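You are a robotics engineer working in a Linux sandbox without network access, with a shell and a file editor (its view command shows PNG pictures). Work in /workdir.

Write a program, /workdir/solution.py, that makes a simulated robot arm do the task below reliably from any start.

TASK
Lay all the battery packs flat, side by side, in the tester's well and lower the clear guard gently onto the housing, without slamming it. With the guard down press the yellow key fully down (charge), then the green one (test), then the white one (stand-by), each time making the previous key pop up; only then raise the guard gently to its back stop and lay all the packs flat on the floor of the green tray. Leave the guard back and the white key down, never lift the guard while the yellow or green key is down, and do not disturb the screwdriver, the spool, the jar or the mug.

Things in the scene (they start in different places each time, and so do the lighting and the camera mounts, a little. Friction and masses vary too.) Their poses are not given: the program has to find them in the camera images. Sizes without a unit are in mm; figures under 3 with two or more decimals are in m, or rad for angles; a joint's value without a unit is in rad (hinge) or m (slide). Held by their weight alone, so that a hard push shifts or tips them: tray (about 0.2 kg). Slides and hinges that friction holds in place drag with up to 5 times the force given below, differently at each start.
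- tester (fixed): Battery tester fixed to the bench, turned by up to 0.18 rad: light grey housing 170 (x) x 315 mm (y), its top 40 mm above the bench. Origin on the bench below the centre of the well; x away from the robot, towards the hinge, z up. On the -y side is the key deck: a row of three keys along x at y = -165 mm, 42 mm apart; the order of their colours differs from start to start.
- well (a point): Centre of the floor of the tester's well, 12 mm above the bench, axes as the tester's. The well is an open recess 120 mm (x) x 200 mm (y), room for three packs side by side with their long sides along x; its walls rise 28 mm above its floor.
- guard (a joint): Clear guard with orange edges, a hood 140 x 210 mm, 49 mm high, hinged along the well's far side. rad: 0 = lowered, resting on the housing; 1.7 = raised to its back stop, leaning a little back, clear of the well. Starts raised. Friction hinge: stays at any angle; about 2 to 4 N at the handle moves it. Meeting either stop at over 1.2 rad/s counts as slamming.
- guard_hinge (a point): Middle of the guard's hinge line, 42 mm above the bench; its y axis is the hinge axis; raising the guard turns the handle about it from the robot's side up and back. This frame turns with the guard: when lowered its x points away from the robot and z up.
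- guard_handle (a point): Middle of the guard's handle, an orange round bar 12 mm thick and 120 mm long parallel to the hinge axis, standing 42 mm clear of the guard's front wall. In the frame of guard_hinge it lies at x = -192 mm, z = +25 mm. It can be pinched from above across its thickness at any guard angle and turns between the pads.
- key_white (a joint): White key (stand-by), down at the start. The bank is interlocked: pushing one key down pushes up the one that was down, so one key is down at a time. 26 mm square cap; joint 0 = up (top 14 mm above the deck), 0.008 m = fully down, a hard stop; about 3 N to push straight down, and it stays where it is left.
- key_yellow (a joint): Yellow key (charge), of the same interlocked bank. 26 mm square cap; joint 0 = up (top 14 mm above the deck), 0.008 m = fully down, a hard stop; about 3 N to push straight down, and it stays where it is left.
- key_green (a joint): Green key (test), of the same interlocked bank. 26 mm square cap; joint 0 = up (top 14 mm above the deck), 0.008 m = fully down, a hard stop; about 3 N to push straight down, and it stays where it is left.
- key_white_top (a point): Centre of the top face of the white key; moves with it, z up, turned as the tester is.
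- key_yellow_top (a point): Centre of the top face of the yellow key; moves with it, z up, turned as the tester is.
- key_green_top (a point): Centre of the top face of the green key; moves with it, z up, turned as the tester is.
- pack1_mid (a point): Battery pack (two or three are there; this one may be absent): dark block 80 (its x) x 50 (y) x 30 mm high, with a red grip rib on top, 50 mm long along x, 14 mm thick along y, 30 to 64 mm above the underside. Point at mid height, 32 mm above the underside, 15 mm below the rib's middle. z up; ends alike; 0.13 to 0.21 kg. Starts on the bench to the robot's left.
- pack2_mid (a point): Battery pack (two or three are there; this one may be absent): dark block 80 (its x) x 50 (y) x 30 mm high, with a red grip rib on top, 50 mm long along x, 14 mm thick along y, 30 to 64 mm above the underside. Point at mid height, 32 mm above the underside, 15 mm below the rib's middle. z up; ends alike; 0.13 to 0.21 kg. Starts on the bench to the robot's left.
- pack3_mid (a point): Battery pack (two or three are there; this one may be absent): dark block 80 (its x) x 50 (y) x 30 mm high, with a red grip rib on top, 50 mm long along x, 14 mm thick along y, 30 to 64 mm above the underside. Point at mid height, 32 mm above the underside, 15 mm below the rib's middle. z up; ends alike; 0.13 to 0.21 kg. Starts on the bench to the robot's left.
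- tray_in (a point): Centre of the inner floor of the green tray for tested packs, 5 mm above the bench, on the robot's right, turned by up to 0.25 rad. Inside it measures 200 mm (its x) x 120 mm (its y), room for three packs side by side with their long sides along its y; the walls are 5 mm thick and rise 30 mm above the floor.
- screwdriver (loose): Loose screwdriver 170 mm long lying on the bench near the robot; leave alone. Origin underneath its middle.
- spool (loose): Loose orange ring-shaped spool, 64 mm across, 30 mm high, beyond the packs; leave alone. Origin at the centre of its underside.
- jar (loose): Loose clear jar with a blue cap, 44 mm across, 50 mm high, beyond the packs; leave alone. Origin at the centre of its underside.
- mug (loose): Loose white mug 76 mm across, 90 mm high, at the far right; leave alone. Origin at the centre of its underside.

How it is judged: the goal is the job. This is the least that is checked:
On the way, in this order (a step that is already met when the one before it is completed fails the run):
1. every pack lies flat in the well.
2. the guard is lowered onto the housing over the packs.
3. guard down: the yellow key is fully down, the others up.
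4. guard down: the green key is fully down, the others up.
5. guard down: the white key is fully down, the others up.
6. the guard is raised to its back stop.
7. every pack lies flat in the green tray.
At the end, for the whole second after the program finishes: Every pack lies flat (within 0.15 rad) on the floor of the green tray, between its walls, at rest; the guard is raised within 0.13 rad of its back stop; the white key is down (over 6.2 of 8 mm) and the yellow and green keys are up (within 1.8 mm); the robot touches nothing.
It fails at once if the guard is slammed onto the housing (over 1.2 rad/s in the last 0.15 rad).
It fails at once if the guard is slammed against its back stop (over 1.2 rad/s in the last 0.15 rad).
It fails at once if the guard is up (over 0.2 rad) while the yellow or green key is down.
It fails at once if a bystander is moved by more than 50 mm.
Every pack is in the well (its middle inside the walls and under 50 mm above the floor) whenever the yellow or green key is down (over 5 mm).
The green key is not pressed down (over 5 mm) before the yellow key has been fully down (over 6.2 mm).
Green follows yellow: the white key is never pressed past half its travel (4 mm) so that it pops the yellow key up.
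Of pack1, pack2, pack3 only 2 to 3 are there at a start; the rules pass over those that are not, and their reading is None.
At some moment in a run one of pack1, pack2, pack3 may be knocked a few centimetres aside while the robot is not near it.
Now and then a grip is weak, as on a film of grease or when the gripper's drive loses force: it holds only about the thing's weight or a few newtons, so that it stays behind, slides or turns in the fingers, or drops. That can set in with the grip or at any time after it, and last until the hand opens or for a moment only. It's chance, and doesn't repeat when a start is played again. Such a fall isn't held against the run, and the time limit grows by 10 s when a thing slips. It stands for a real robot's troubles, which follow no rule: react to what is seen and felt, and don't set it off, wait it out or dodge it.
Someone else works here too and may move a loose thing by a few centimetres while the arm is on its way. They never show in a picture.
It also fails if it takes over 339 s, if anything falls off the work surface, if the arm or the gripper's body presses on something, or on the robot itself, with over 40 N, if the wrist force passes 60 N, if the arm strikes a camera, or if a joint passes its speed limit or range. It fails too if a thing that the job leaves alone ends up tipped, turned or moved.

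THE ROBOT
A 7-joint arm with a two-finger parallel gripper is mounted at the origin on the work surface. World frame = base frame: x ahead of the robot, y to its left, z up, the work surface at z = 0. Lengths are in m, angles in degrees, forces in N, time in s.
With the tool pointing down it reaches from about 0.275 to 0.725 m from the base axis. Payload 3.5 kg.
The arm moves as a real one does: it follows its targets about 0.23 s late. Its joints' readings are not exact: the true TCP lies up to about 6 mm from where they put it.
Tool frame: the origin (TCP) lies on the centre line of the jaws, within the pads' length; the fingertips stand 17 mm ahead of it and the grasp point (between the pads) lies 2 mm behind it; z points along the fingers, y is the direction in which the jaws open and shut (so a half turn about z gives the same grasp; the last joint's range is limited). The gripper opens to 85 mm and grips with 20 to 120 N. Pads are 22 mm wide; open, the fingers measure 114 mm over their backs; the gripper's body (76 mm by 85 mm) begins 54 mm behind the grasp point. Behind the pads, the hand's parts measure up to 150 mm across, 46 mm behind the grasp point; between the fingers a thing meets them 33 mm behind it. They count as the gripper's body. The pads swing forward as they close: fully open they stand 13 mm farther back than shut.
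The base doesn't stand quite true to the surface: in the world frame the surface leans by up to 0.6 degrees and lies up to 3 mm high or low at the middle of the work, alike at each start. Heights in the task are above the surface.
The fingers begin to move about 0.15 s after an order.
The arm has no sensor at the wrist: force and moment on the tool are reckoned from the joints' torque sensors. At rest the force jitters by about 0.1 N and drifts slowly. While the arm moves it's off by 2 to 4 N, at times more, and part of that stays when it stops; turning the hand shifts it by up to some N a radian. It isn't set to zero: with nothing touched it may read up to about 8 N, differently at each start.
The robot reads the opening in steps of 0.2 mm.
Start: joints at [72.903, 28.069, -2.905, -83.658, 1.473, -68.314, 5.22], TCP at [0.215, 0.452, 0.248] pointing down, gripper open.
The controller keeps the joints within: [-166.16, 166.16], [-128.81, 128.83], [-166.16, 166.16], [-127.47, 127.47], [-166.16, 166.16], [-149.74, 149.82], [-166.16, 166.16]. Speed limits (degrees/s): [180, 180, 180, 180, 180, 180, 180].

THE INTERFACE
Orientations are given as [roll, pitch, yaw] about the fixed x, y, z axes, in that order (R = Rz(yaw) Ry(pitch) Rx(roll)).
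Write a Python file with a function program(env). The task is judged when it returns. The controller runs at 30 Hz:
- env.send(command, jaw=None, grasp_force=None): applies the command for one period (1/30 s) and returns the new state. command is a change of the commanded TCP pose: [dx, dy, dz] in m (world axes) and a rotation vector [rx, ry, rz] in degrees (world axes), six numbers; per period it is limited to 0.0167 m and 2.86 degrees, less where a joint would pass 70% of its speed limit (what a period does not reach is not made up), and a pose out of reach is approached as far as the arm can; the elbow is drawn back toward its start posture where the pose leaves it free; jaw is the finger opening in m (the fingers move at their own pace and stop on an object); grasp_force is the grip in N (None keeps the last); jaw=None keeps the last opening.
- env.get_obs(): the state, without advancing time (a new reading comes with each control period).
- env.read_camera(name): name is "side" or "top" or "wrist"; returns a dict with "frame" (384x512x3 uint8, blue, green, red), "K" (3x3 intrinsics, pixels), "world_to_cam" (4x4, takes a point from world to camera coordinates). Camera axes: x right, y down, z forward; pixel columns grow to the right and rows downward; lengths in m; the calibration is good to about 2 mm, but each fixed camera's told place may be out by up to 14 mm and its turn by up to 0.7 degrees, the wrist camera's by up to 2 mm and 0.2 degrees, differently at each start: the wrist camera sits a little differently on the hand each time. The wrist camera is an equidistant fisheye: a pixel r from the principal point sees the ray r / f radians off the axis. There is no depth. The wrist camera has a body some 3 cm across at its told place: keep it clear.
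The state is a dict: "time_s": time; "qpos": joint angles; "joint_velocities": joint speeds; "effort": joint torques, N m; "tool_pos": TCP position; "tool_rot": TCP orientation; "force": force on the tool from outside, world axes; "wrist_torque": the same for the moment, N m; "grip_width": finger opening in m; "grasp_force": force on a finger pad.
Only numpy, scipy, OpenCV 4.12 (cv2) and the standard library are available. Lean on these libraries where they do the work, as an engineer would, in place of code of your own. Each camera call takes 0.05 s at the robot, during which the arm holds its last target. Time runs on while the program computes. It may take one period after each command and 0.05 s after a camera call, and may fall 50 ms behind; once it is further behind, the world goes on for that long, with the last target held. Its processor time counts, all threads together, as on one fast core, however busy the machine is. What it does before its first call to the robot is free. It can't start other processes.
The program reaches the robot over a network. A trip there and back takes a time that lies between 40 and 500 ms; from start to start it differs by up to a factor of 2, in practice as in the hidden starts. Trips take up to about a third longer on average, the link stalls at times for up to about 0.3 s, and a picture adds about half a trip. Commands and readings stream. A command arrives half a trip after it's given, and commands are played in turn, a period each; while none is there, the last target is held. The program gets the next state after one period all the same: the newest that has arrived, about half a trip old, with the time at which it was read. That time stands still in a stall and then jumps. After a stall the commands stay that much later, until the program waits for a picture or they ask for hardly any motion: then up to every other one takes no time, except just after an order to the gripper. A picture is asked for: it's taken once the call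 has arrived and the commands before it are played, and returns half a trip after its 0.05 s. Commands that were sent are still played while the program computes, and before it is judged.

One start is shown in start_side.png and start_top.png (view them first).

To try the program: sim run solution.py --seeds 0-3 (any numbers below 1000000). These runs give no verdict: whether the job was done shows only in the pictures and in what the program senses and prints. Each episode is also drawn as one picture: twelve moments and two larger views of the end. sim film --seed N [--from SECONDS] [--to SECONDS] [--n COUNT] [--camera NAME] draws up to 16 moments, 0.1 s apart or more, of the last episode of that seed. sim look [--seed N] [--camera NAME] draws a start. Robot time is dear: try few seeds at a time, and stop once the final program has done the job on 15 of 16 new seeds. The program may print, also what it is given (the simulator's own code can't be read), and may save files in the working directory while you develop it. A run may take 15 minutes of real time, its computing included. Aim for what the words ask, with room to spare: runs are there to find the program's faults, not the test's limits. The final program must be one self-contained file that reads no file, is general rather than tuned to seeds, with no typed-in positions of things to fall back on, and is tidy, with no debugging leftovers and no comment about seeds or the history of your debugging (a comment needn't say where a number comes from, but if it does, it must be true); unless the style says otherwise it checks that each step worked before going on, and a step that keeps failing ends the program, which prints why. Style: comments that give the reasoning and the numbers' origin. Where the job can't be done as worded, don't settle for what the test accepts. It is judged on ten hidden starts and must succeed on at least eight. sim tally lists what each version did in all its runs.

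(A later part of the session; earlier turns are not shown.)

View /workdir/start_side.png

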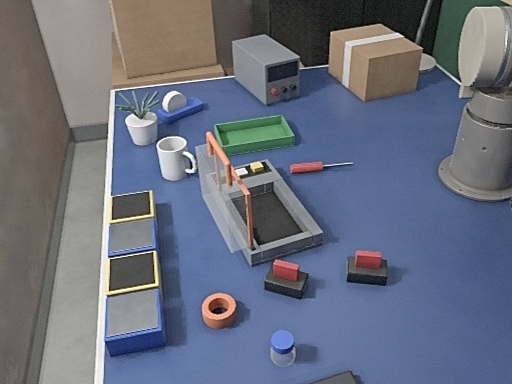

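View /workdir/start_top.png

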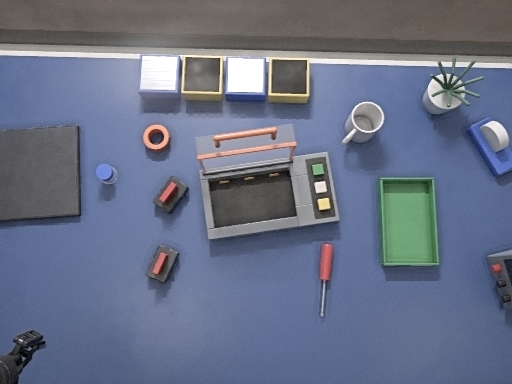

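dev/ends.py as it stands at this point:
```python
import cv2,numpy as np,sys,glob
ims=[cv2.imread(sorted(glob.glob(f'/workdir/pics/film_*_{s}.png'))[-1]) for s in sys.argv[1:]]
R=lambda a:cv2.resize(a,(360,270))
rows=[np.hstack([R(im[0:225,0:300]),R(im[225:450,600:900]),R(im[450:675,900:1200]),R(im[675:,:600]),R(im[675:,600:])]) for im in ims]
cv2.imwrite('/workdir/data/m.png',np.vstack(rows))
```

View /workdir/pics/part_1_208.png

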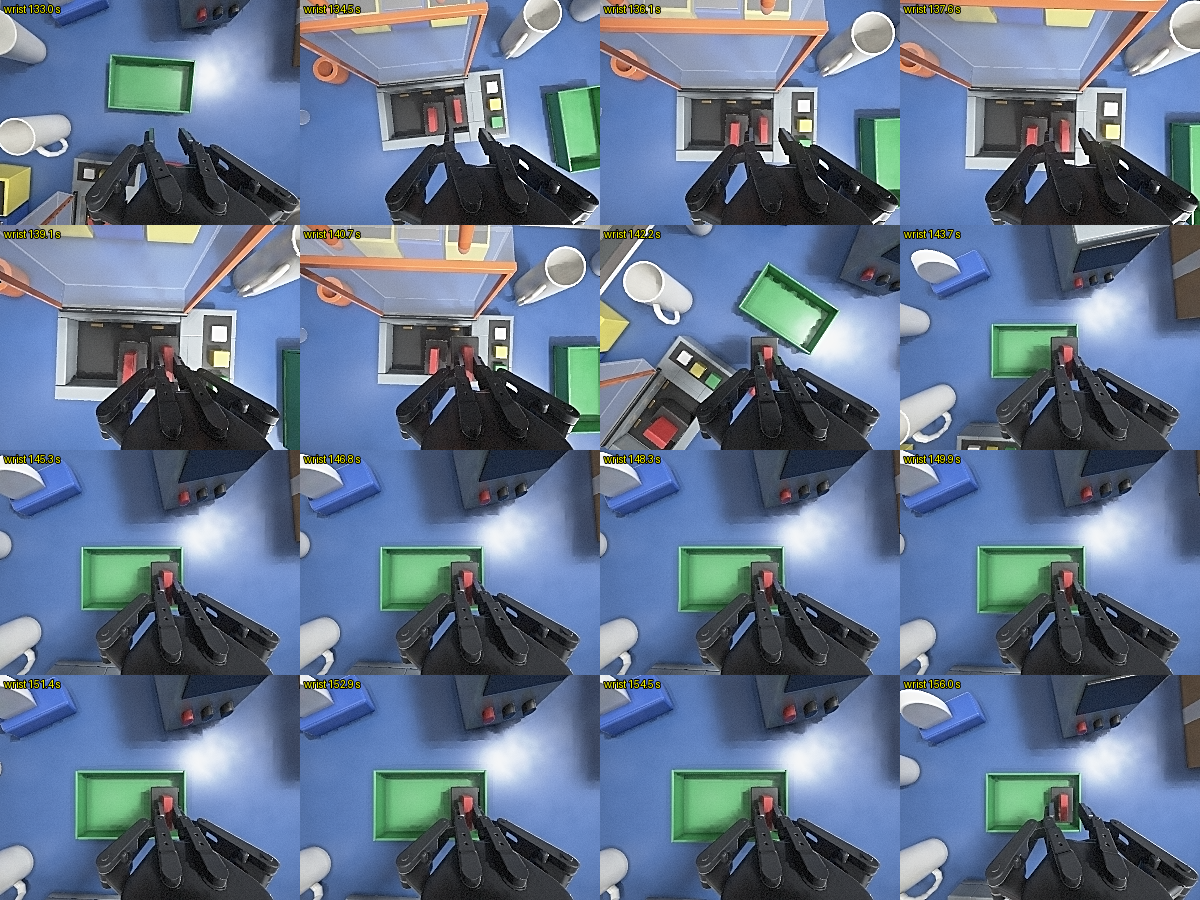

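```bash
cd /workdir && md5sum solution.py && sim run solution.py --seeds 300-303 2>&1 | tee dev/out_300.txt; python3 dev/ends.py 300 301 302 303
```

View /workdir/data/m.png

```text
d0e54c6ca5abfe33de29d31262f133f4  solution.py
seed 300: ran (161.05 s, 0.25 s of it while the program computed)
  peaks (forces smoothed over 0.04 s; joint_speed as a share of its limit): {'wrist_N': 23.66, 'joint_speed': 0.26}; upsets: ['pack2 was moved 15 mm at 6.1 s']
  printed:
      21.3 s  laid a pack down: well
      40.6 s  laid a pack down: well
      42.1 s  all 2 packs lie flat in the well
      65.9 s  the guard is down
      77.2 s  the yellow key is down, the others are up
      87.6 s  the green key is down, the others are up
      96.8 s  the white key is down, the others are up
     119.2 s  the guard is at its back stop
     140.1 s  laid a pack down: tray
     158.0 s  laid a pack down: tray
     159.6 s  all 2 packs lie flat in the tray
     159.6 s  done
seed 301: ran (219.27 s, 0.28 s of it while the program computed)
  peaks (forces smoothed over 0.04 s; joint_speed as a share of its limit): {'wrist_N': 29.81, 'joint_speed': 0.29}; upsets: ['pack1 was moved 23 mm at 5.6 s']
  printed:
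      21.3 s  laid a pack down: well
      38.7 s  laid a pack down: well
      55.5 s  laid a pack down: well
      57.1 s  all 3 packs lie flat in the well
      83.4 s  the guard is down
      97.5 s  the yellow key is down, the others are up
     107.0 s  the green key is down, the others are up
     117.1 s  the white key is down, the others are up
     137.5 s  the guard is at its back stop
     158.6 s  laid a pack down: tray
     176.8 s  laid a pack down: tray
     184.7 s  putting the pack back: it has slipped in the fingers
     195.9 s  laid a pack down: well
     216.2 s  laid a pack down: tray
     217.8 s  all 3 packs lie flat in the tray
     217.8 s  done
seed 302: ran (180.65 s, 0.23 s of it while the program computed)
  peaks (forces smoothed over 0.04 s; joint_speed as a share of its limit): {'wrist_N': 26.7, 'joint_speed': 0.38}; upsets: ['pack1 was moved 35 mm at 2.5 s']
  printed:
      15.1 s  the pack may have slid in the fingers: setting it down slowly
      28.9 s  laid a pack down: well
      42.1 s  the pack may have slid in the fingers: setting it down slowly
      55.2 s  laid a pack down: well
      60.1 s  all 2 packs lie flat in the well
      86.3 s  the guard is down
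     100.2 s  the yellow key is down, the others are up
     109.3 s  the green key is down, the others are up
     120.2 s  the white key is down, the others are up
     140.1 s  the guard is at its back stop
     160.2 s  laid a pack down: tray
     177.6 s  laid a pack down: tray
     179.2 s  all 2 packs lie flat in the tray
     179.2 s  done
seed 303: ran (212.92 s, 0.23 s of it while the program computed)
  peaks (forces smoothed over 0.04 s; joint_speed as a share of its limit): {'wrist_N': 27.87, 'joint_speed': 0.3}; upsets: ['pack3 knocked at 62.4 s']
  printed:
      22.1 s  laid a pack down: well
      38.8 s  laid a pack down: well
      56.8 s  laid a pack down: well
      58.5 s  all 3 packs lie flat in the well
      84.8 s  the guard is down
      97.8 s  the yellow key is down, the others are up
     108.4 s  the green key is down, the others are up
     119.3 s  the white key is down, the others are up
     140.5 s  the guard is at its back stop
     162.4 s  laid a pack down: tray
     182.6 s  laid a pack down: tray
     189.6 s  the grip is weak: taking hold afresh
     209.7 s  laid a pack down: tray
     211.4 s  all 3 packs lie flat in the tray
     211.4 s  done
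seed 300 drawn, picture: /workdir/pics/film_85_300.png
seed 301 drawn, picture: /workdir/pics/film_85_301.png
seed 302 drawn, picture: /workdir/pics/film_85_302.png
seed 303 drawn, picture: /workdir/pics/film_85_303.png
4 run
```

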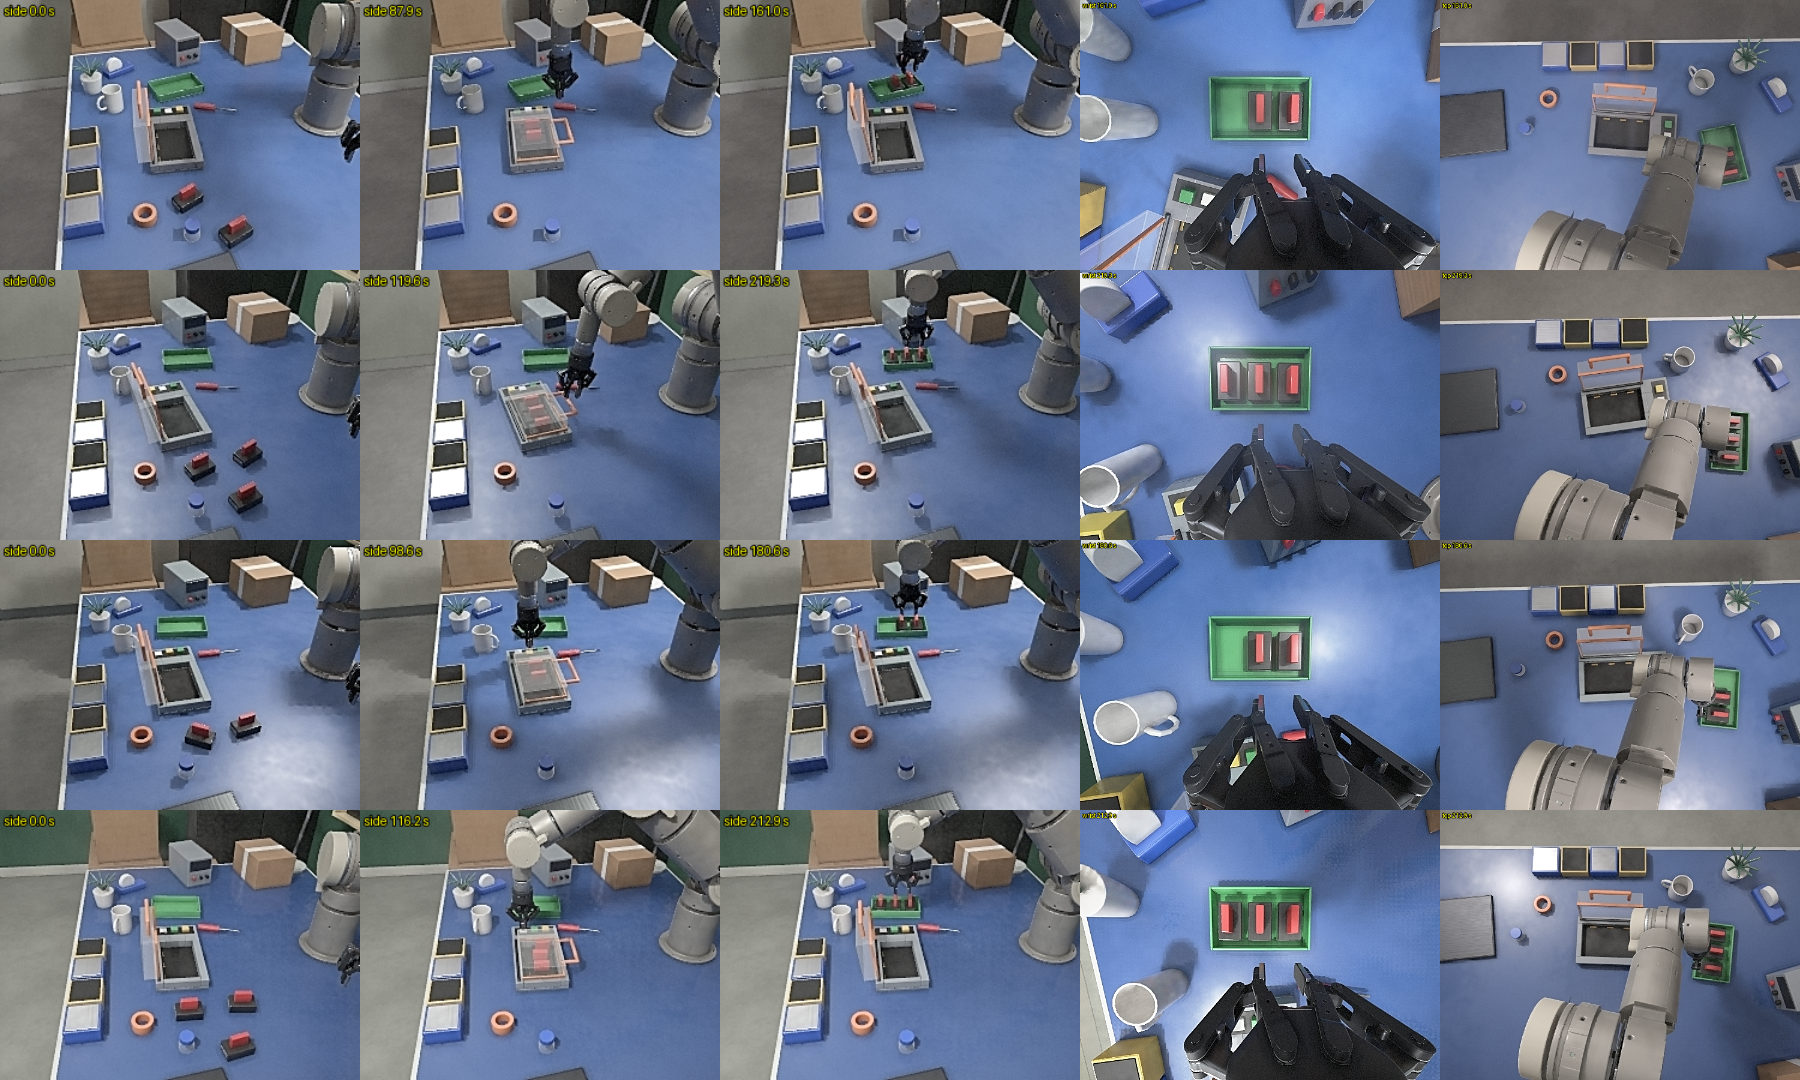

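```bash
cd /workdir && sim run solution.py --seeds 304-307 2>&1 | tee dev/out_304.txt; python3 dev/ends.py 304 305 306 307
```

View /workdir/data/m.png

```text
seed 304: ran (168.33 s, 0.17 s of it while the program computed)
  peaks (forces smoothed over 0.04 s; joint_speed as a share of its limit): {'wrist_N': 30.91, 'joint_speed': 0.31}
  printed:
      21.6 s  laid a pack down: well
      32.4 s  the pack may have slid in the fingers: setting it down slowly
      43.1 s  laid a pack down: well
      47.8 s  all 2 packs lie flat in the well
      74.6 s  the guard is down
      86.5 s  the yellow key is down, the others are up
      96.4 s  the green key is down, the others are up
     106.8 s  the white key is down, the others are up
     126.2 s  the guard is at its back stop
     147.1 s  laid a pack down: tray
     165.3 s  laid a pack down: tray
     166.9 s  all 2 packs lie flat in the tray
     166.9 s  done
seed 305: ran (162.57 s, 0.24 s of it while the program computed)
  peaks (forces smoothed over 0.04 s; joint_speed as a share of its limit): {'wrist_N': 24.7, 'joint_speed': 0.39}; upsets: ['pack1 was moved 32 mm at 1.5 s', 'pack1 knocked at 17.0 s']
  printed:
      22.9 s  laid a pack down: well
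      41.6 s  laid a pack down: well
      43.4 s  all 2 packs lie flat in the well
      68.5 s  the guard is down
      82.3 s  the yellow key is down, the others are up
      90.7 s  the green key is down, the others are up
     101.0 s  the white key is down, the others are up
     120.0 s  the guard is at its back stop
     141.8 s  laid a pack down: tray
     159.4 s  laid a pack down: tray
     161.1 s  all 2 packs lie flat in the tray
     161.1 s  done
seed 306: ran (217.88 s, 0.23 s of it while the program computed)
  peaks (forces smoothed over 0.04 s; joint_speed as a share of its limit): {'wrist_N': 28.1, 'joint_speed': 0.32}; upsets: ['pack1 was moved 31 mm at 1.5 s']
  printed:
      11.3 s  the grip is weak: taking hold afresh
      29.4 s  laid a pack down: well
      46.7 s  laid a pack down: well
      53.3 s  the grip is weak: taking hold afresh
      70.7 s  laid a pack down: well
      72.3 s  all 3 packs lie flat in the well
      99.0 s  the guard is down
     112.9 s  the yellow key is down, the others are up
     123.6 s  the green key is down, the others are up
     133.1 s  the white key is down, the others are up
     154.5 s  the guard is at its back stop
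     176.2 s  laid a pack down: tray
     195.7 s  laid a pack down: tray
     214.7 s  laid a pack down: tray
     216.4 s  all 3 packs lie flat in the tray
     216.4 s  done
seed 307: ran (220.68 s, 0.25 s of it while the program computed)
  peaks (forces smoothed over 0.04 s; joint_speed as a share of its limit): {'wrist_N': 27.91, 'joint_speed': 0.44}
  printed:
      22.7 s  laid a pack down: well
      28.8 s  the grip is weak: taking hold afresh
      46.5 s  laid a pack down: well
      52.8 s  the grip is weak: taking hold afresh
      71.5 s  laid a pack down: well
      73.2 s  all 3 packs lie flat in the well
      99.6 s  the guard is down
     115.0 s  the yellow key is down, the others are up
     125.3 s  the green key is down, the others are up
     136.0 s  the white key is down, the others are up
     159.5 s  the guard is at its back stop
     180.8 s  laid a pack down: tray
     199.4 s  laid a pack down: tray
     217.5 s  laid a pack down: tray
     219.2 s  all 3 packs lie flat in the tray
     219.2 s  done
seed 304 drawn, picture: /workdir/pics/film_89_304.png
seed 305 drawn, picture: /workdir/pics/film_89_305.png
seed 306 drawn, picture: /workdir/pics/film_89_306.png
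seed 307 drawn, picture: /workdir/pics/film_89_307.png
4 run
```

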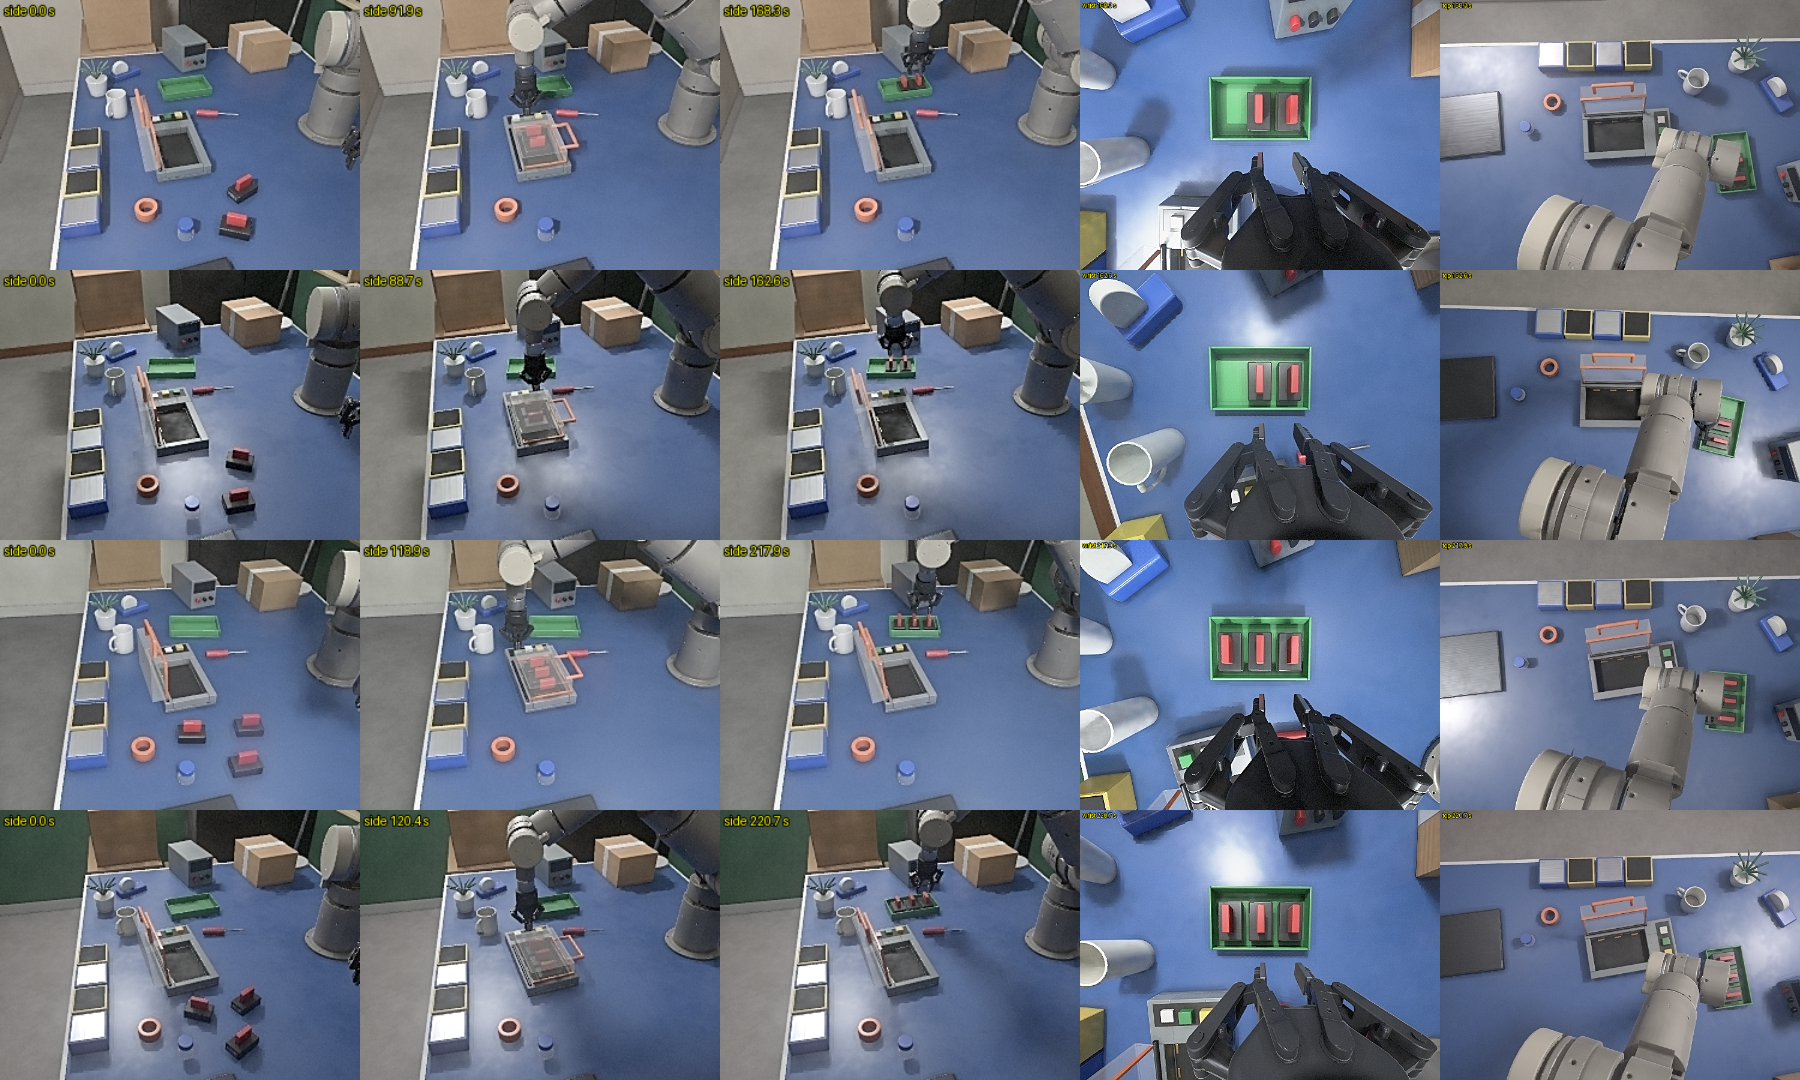

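```bash
cd /workdir && sim run solution.py --seeds 308-311 2>&1 | tee dev/out_308.txt; python3 dev/ends.py 308 309 310 311
```

View /workdir/data/m.png

```text
seed 308: ran (164.53 s, 0.2 s of it while the program computed)
  peaks (forces smoothed over 0.04 s; joint_speed as a share of its limit): {'wrist_N': 24.62, 'joint_speed': 0.3}; upsets: ['pack2 was moved 21 mm at 1.7 s', 'pack2 knocked at 45.9 s']
  printed:
      20.7 s  laid a pack down: well
      39.0 s  laid a pack down: well
      40.5 s  all 2 packs lie flat in the well
      66.7 s  the guard is down
      78.8 s  the yellow key is down, the others are up
      89.2 s  the green key is down, the others are up
     100.2 s  the white key is down, the others are up
     122.0 s  the guard is at its back stop
     143.3 s  laid a pack down: tray
     161.4 s  laid a pack down: tray
     163.1 s  all 2 packs lie flat in the tray
     163.1 s  done
seed 309: ran (248.01 s, 0.22 s of it while the program computed)
  peaks (forces smoothed over 0.04 s; joint_speed as a share of its limit): {'wrist_N': 31.22, 'joint_speed': 0.37}; upsets: ['pack1 knocked at 42.5 s']
  printed:
      23.0 s  laid a pack down: well
      41.1 s  laid a pack down: well
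      52.2 s  something has moved at the well
      54.6 s  putting the pack back: no room for it
      66.1 s  laid a pack down: bench
      82.3 s  laid a pack down: well
     100.7 s  laid a pack down: well
     102.6 s  all 3 packs lie flat in the well
     129.6 s  the guard is down
     145.4 s  the yellow key is down, the others are up
     154.4 s  the green key is down, the others are up
     165.1 s  the white key is down, the others are up
     185.1 s  the guard is at its back stop
     207.4 s  laid a pack down: tray
     226.2 s  laid a pack down: tray
     244.9 s  laid a pack down: tray
     246.6 s  all 3 packs lie flat in the tray
     246.6 s  done
seed 310: ran (209.2 s, 0.28 s of it while the program computed)
  peaks (forces smoothed over 0.04 s; joint_speed as a share of its limit): {'wrist_N': 25.26, 'joint_speed': 0.32}
  printed:
      22.5 s  laid a pack down: well
      40.2 s  laid a pack down: well
      59.4 s  laid a pack down: well
      61.2 s  all 3 packs lie flat in the well
      87.1 s  the guard is down
     101.7 s  the yellow key is down, the others are up
     112.1 s  the green key is down, the others are up
     122.9 s  the white key is down, the others are up
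     144.2 s  the guard is at its back stop
     166.9 s  laid a pack down: tray
     186.2 s  laid a pack down: tray
     205.9 s  laid a pack down: tray
     207.7 s  all 3 packs lie flat in the tray
     207.7 s  done
seed 311: ran (156.59 s, 0.23 s of it while the program computed)
  peaks (forces smoothed over 0.04 s; joint_speed as a share of its limit): {'wrist_N': 28.05, 'joint_speed': 0.38}; upsets: ['pack1 knocked at 40.9 s']
  printed:
      20.7 s  laid a pack down: well
      37.3 s  laid a pack down: well
      38.8 s  all 2 packs lie flat in the well
      64.6 s  the guard is down
      77.8 s  the yellow key is down, the others are up
      86.4 s  the green key is down, the others are up
      96.4 s  the white key is down, the others are up
     116.1 s  the guard is at its back stop
     137.2 s  laid a pack down: tray
     153.6 s  laid a pack down: tray
     155.2 s  all 2 packs lie flat in the tray
     155.2 s  done
seed 308 drawn, picture: /workdir/pics/film_93_308.png
seed 309 drawn, picture: /workdir/pics/film_93_309.png
seed 310 drawn, picture: /workdir/pics/film_93_310.png
seed 311 drawn, picture: /workdir/pics/film_93_311.png
4 run
```

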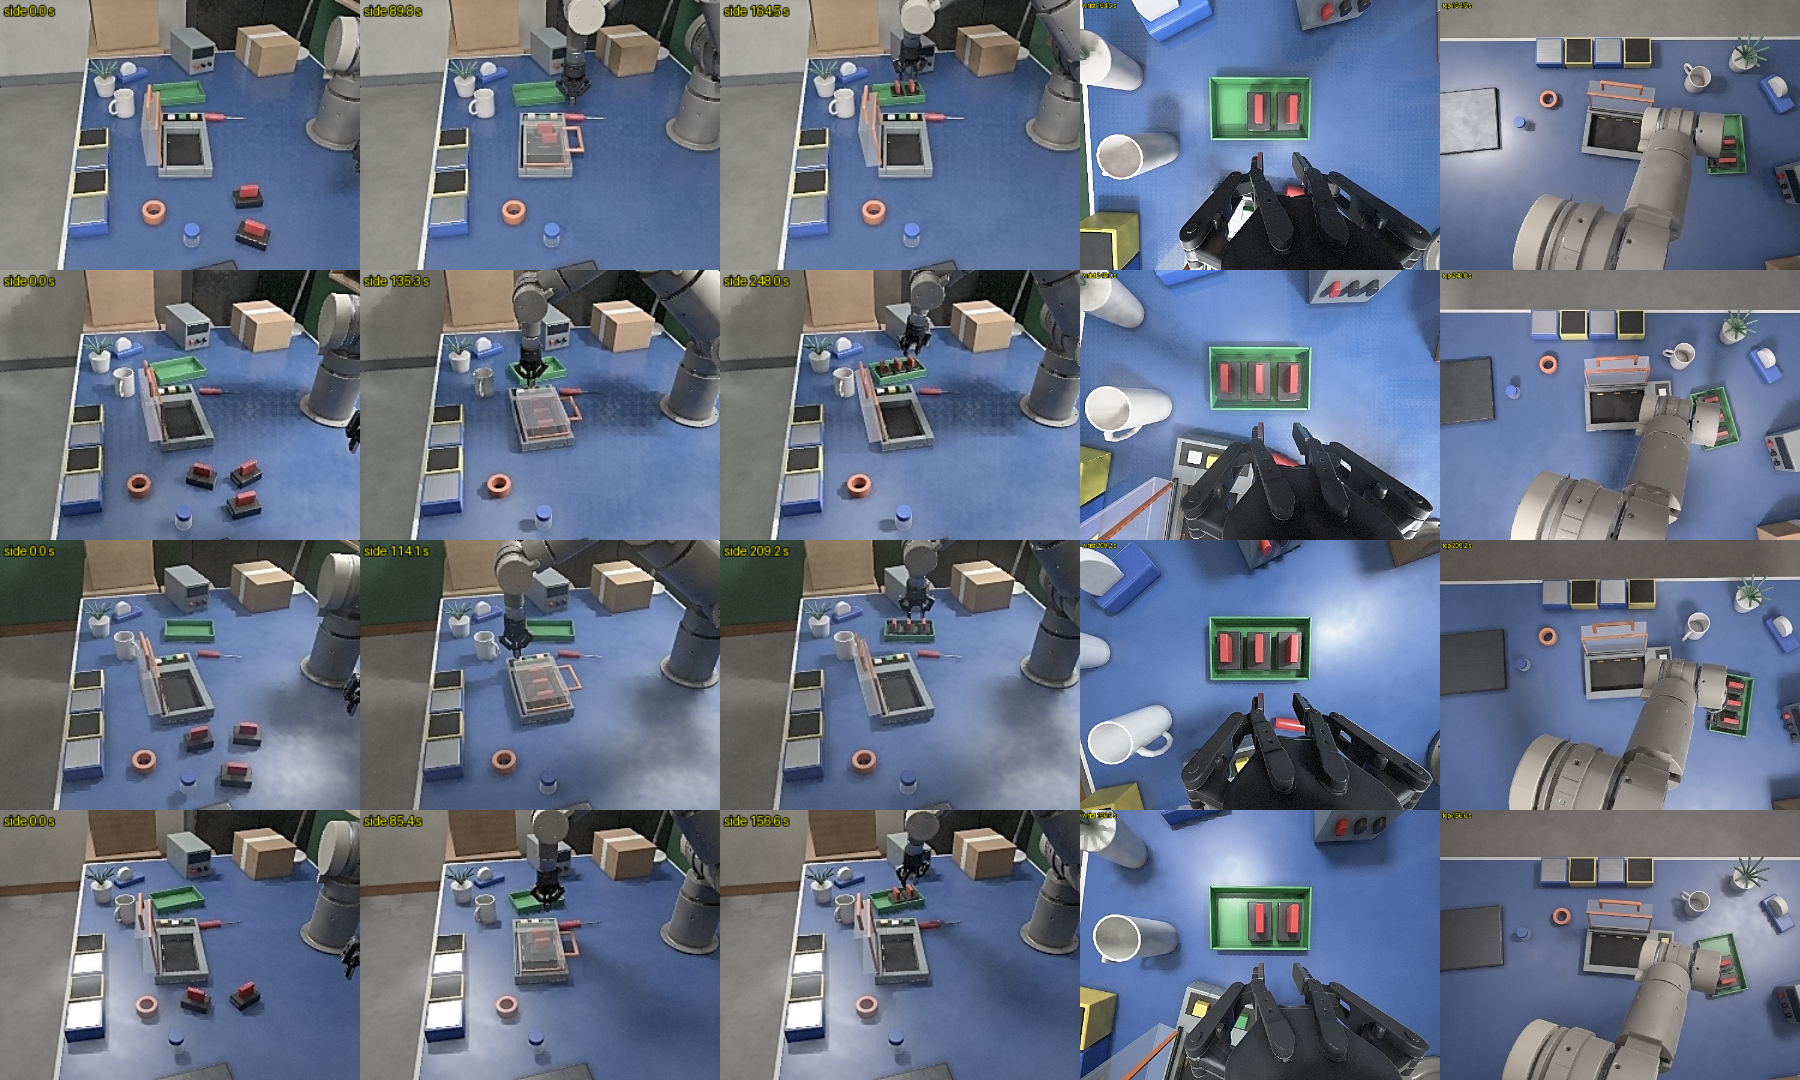

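```bash
cd /workdir && time sim run solution.py --seeds 312-315 2>&1 | tee dev/out_312.txt; python3 dev/ends.py 312 313 314 315
```

View /workdir/data/m.png

```text
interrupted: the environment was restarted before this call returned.
```

```text
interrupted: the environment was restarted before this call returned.
```

Call bash:
```json
{"restart": true}
```

```bash
cd /workdir; md5sum solution.py; python3 -m py_compile solution.py && echo compiles; grep -nci "dbg\|verb\|seed\|open(" solution.py; cat dev/out_312.txt; ls pics | grep "_31[2-5]"; pgrep -af "sim run"; timeout 30 sim tally | tail -25 | cut -c1-220
```

```text
d0e54c6ca5abfe33de29d31262f133f4  solution.py
compiles
0
versions 1-11: 56 runs
version 12, dev/d2.py: 1 runs, on seeds 2; peak wrist force 14 N, highest fall 18 mm, largest shift of a thing to be left alone 0 mm
version 13, dev/d2.py: 1 runs, on seeds 2; peak wrist force 10 N, highest fall 20 mm, largest shift of a thing to be left alone 0 mm
version 14, dev/d1.py: 1 runs, on seeds 3; peak wrist force 13 N, highest fall 7 mm, largest shift of a thing to be left alone 0 mm
version 15, dev/d2.py: 1 runs, on seeds 2; peak wrist force 62 N, highest fall 16 mm, largest shift of a thing to be left alone 0 mm
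version 16, dev/d1.py: 1 runs, on seeds 3; peak wrist force 13 N, highest fall 4 mm, largest shift of a thing to be left alone 0 mm
version 17, dev/run.py: 3 runs, on seeds 100-102; peak wrist force 30 N, highest fall 19 mm, largest shift of a thing to be left alone 0 mm
version 18, dev/d2.py: 1 runs, on seeds 2; peak wrist force 12 N, highest fall 15 mm, largest shift of a thing to be left alone 0 mm
version 19, dev/p9.py: 1 runs, on seeds 2; peak wrist force 0 N, highest fall 0 mm, largest shift of a thing to be left alone 0 mm
version 20, solution.py: 12 runs, on seeds 200-211; peak wrist force 38 N, highest fall 0 mm, largest shift of a thing to be left alone 3 mm
version 21, dev/pk.py: 1 runs, on seeds 209; peak wrist force 1 N, highest fall 0 mm, largest shift of a thing to be left alone 0 mm
version 22, dev/pk.py: 2 runs, on seeds 203,209; peak wrist force 30 N, highest fall 0 mm, largest shift of a thing to be left alone 0 mm
version 23, solution.py as it stands: 16 runs, on seeds 300-315; peak wrist force 31 N, highest fall 2 mm, largest shift of a thing to be left alone 3 mm
```

```bash
cd /workdir && for s in 312 313 314 315; do (timeout 80 sim film --seed $s --n 12 --camera side 2>&1 | sed "s/^/$s: /") & done; wait; timeout 20 sim tally --help | head
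```

```text
315: picture: /workdir/pics/part_2_315.png
314: picture: /workdir/pics/part_3_314.png
313: picture: /workdir/pics/part_3_313.png
312: picture: /workdir/pics/part_5_312.png
usage: sim tally [-h] [program]

positional arguments:
  program

options:
  -h, --help  show this help message and exit
```

```bash
cd /workdir && python3 - <<'E'
import cv2,numpy as np
ims=[cv2.imread(f'pics/{n}.png') for n in ('part_5_312','part_3_313','part_3_314','part_2_315')]
print([i.shape for i in ims])
h=min(i.shape[0] for i in ims)
ims=[cv2.resize(i[:h],None,fx=.8,fy=.8,interpolation=cv2.INTER_AREA) for i in ims]
cv2.imwrite('data/m.png',np.vstack([np.hstack(ims[:2]),np.hstack(ims[2:])]))
E
timeout 20 sim tally solution.py | tail -20 | cut -c1-250
```

View /workdir/data/m.png

```text
[(675, 1200, 3), (675, 1200, 3), (675, 1200, 3), (675, 1200, 3)]
versions 1-11: 56 runs
version 12, dev/d2.py: 1 runs, on seeds 2; peak wrist force 14 N, highest fall 18 mm, largest shift of a thing to be left alone 0 mm
version 13, dev/d2.py: 1 runs, on seeds 2; peak wrist force 10 N, highest fall 20 mm, largest shift of a thing to be left alone 0 mm
version 14, dev/d1.py: 1 runs, on seeds 3; peak wrist force 13 N, highest fall 7 mm, largest shift of a thing to be left alone 0 mm
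version 15, dev/d2.py: 1 runs, on seeds 2; peak wrist force 62 N, highest fall 16 mm, largest shift of a thing to be left alone 0 mm
version 16, dev/d1.py: 1 runs, on seeds 3; peak wrist force 13 N, highest fall 4 mm, largest shift of a thing to be left alone 0 mm
version 17, dev/run.py: 3 runs, on seeds 100-102; peak wrist force 30 N, highest fall 19 mm, largest shift of a thing to be left alone 0 mm
version 18, dev/d2.py: 1 runs, on seeds 2; peak wrist force 12 N, highest fall 15 mm, largest shift of a thing to be left alone 0 mm
version 19, dev/p9.py: 1 runs, on seeds 2; peak wrist force 0 N, highest fall 0 mm, largest shift of a thing to be left alone 0 mm
version 20, solution.py: 12 runs, on seeds 200-211; peak wrist force 38 N, highest fall 0 mm, largest shift of a thing to be left alone 3 mm
version 21, dev/pk.py: 1 runs, on seeds 209; peak wrist force 1 N, highest fall 0 mm, largest shift of a thing to be left alone 0 mm
version 22, dev/pk.py: 2 runs, on seeds 203,209; peak wrist force 30 N, highest fall 0 mm, largest shift of a thing to be left alone 0 mm
version 23, solution.py as it stands: 16 runs, on seeds 300-315; peak wrist force 31 N, highest fall 2 mm, largest shift of a thing to be left alone 3 mm
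```

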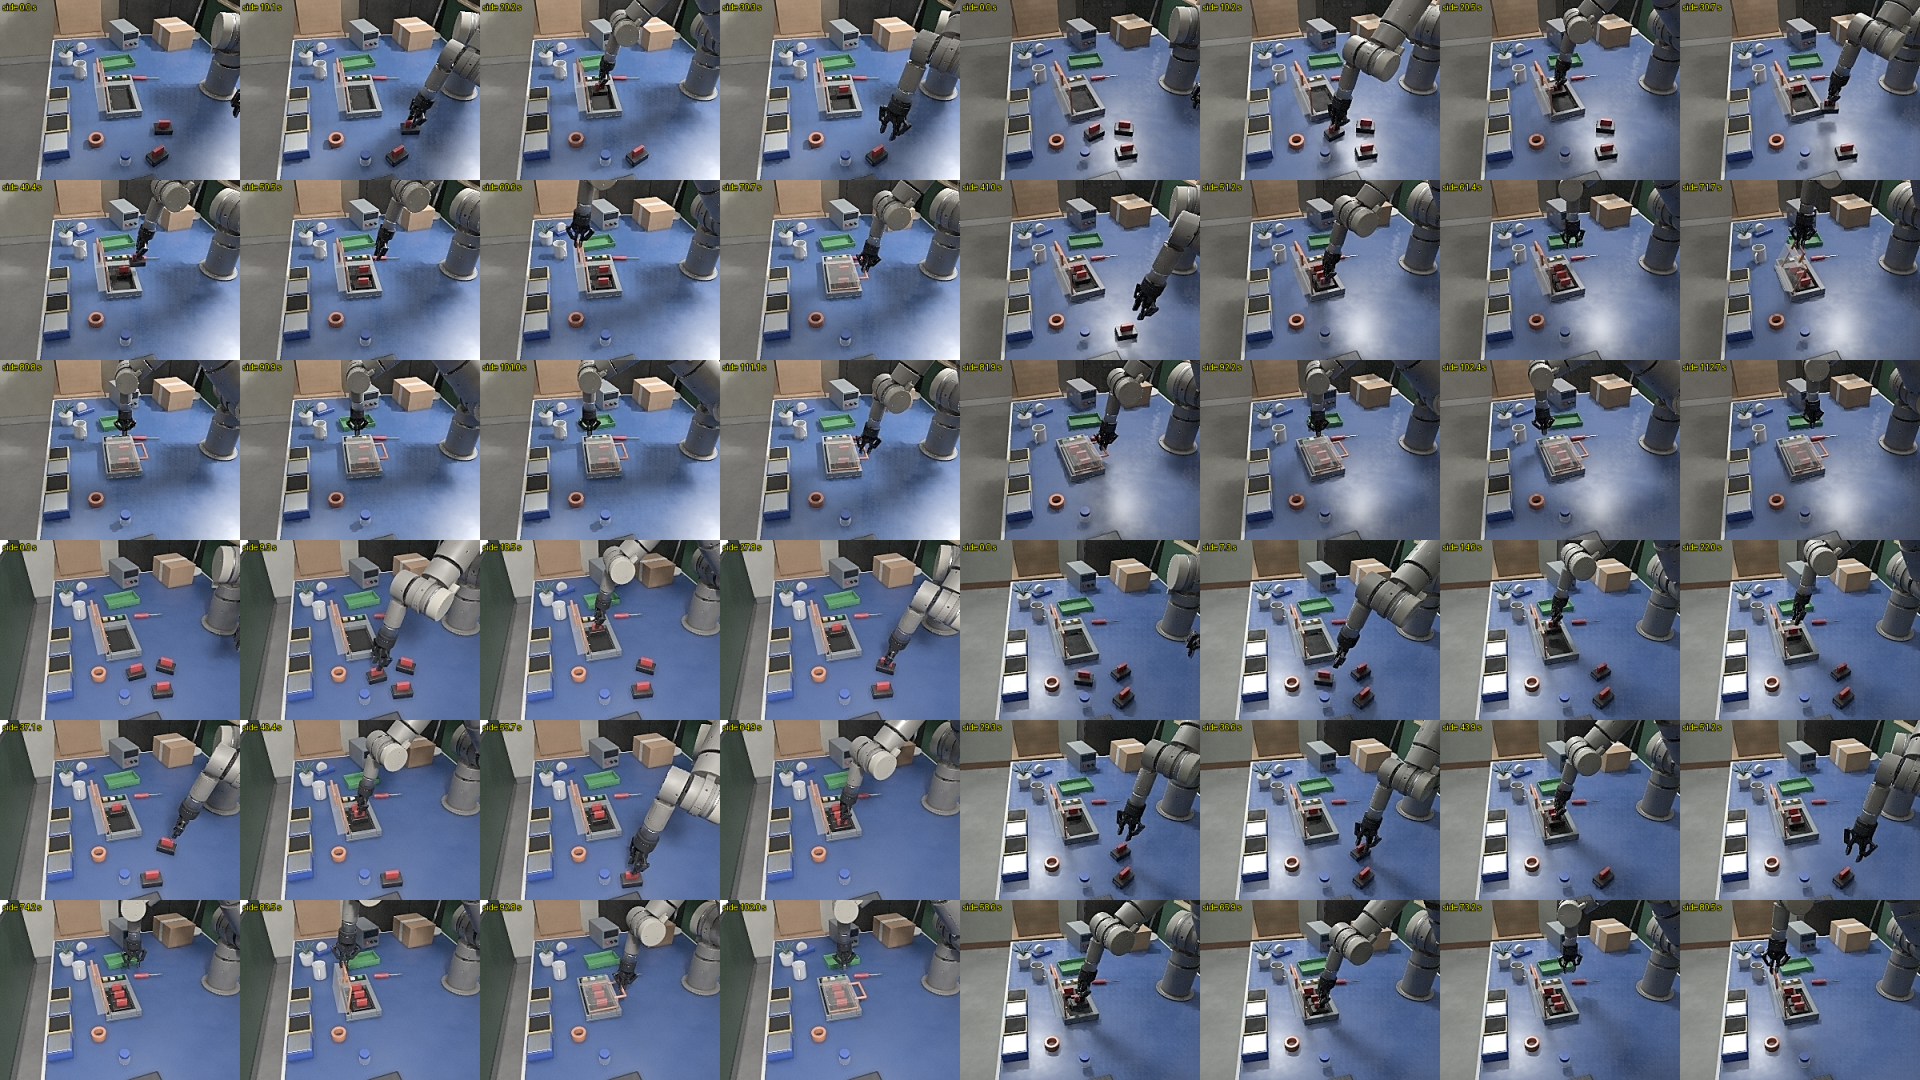

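```bash
cd /workdir && timeout 40 python3 - <<'E'
import cv2,numpy as np,glob
def blobs(t):
    b,g,r=[t[...,i].astype(float) for i in range(3)]
    w=np.clip((r-b)/(r+b+40)-.1,0,None)
    n,lab,st,_=cv2.connectedComponentsWithStats((w>.05).astype(np.uint8))
    o=[]
    for k in range(1,n):
        if 25<st[k,4]<400:
            y,x=np.nonzero(lab==k); o.append((np.average(x,weights=w[y,x]),np.average(y,weights=w[y,x])))
    return np.array(o)
for s in list(range(200,212))+list(range(300,312)):
    im=cv2.imread(sorted(glob.glob(f'pics/film_*_{s}.png'))[-1])
    a,b=blobs(im[0:225,0:300]),blobs(im[450:675,900:1200]); out=[]
    for name,(x0,x1,y0,y1) in (('screwdriver',(160,205,88,108)),('spool',(100,140,155,195))):
        for p in a:
            if x0<p[0]<x1 and y0<p[1]<y1: out.append(f"{name} {np.linalg.norm(b-p,axis=1).min():.2f}px")
    print(s,*out)
E
md5sum solution.py
```

```text
200 screwdriver 0.16px spool 0.21px
201 spool 0.32px
202 screwdriver 0.27px spool 0.04px
203 screwdriver 0.19px spool 0.16px
204 screwdriver 0.22px spool 0.00px
205 screwdriver 0.05px spool 0.04px
206 spool 0.23px
207 screwdriver 0.06px spool 0.04px
208 screwdriver 0.23px spool 0.09px
209 spool 0.05px
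210 spool 0.06px
211 spool 0.30px
300 screwdriver 0.05px spool 0.15px
301 screwdriver 0.20px spool 0.03px spool 0.07px
302 screwdriver 0.01px spool 0.44px
303 screwdriver 0.09px spool 0.02px
304 screwdriver 0.32px spool 0.02px
305 screwdriver 0.16px spool 0.10px spool 0.17px
306 screwdriver 0.05px spool 0.06px
307 spool 0.09px
308 screwdriver 0.06px spool 0.05px
309 screwdriver 1.36px spool 0.29px
310 spool 1.62px
311 screwdriver 0.53px
d0e54c6ca5abfe33de29d31262f133f4  solution.py
```

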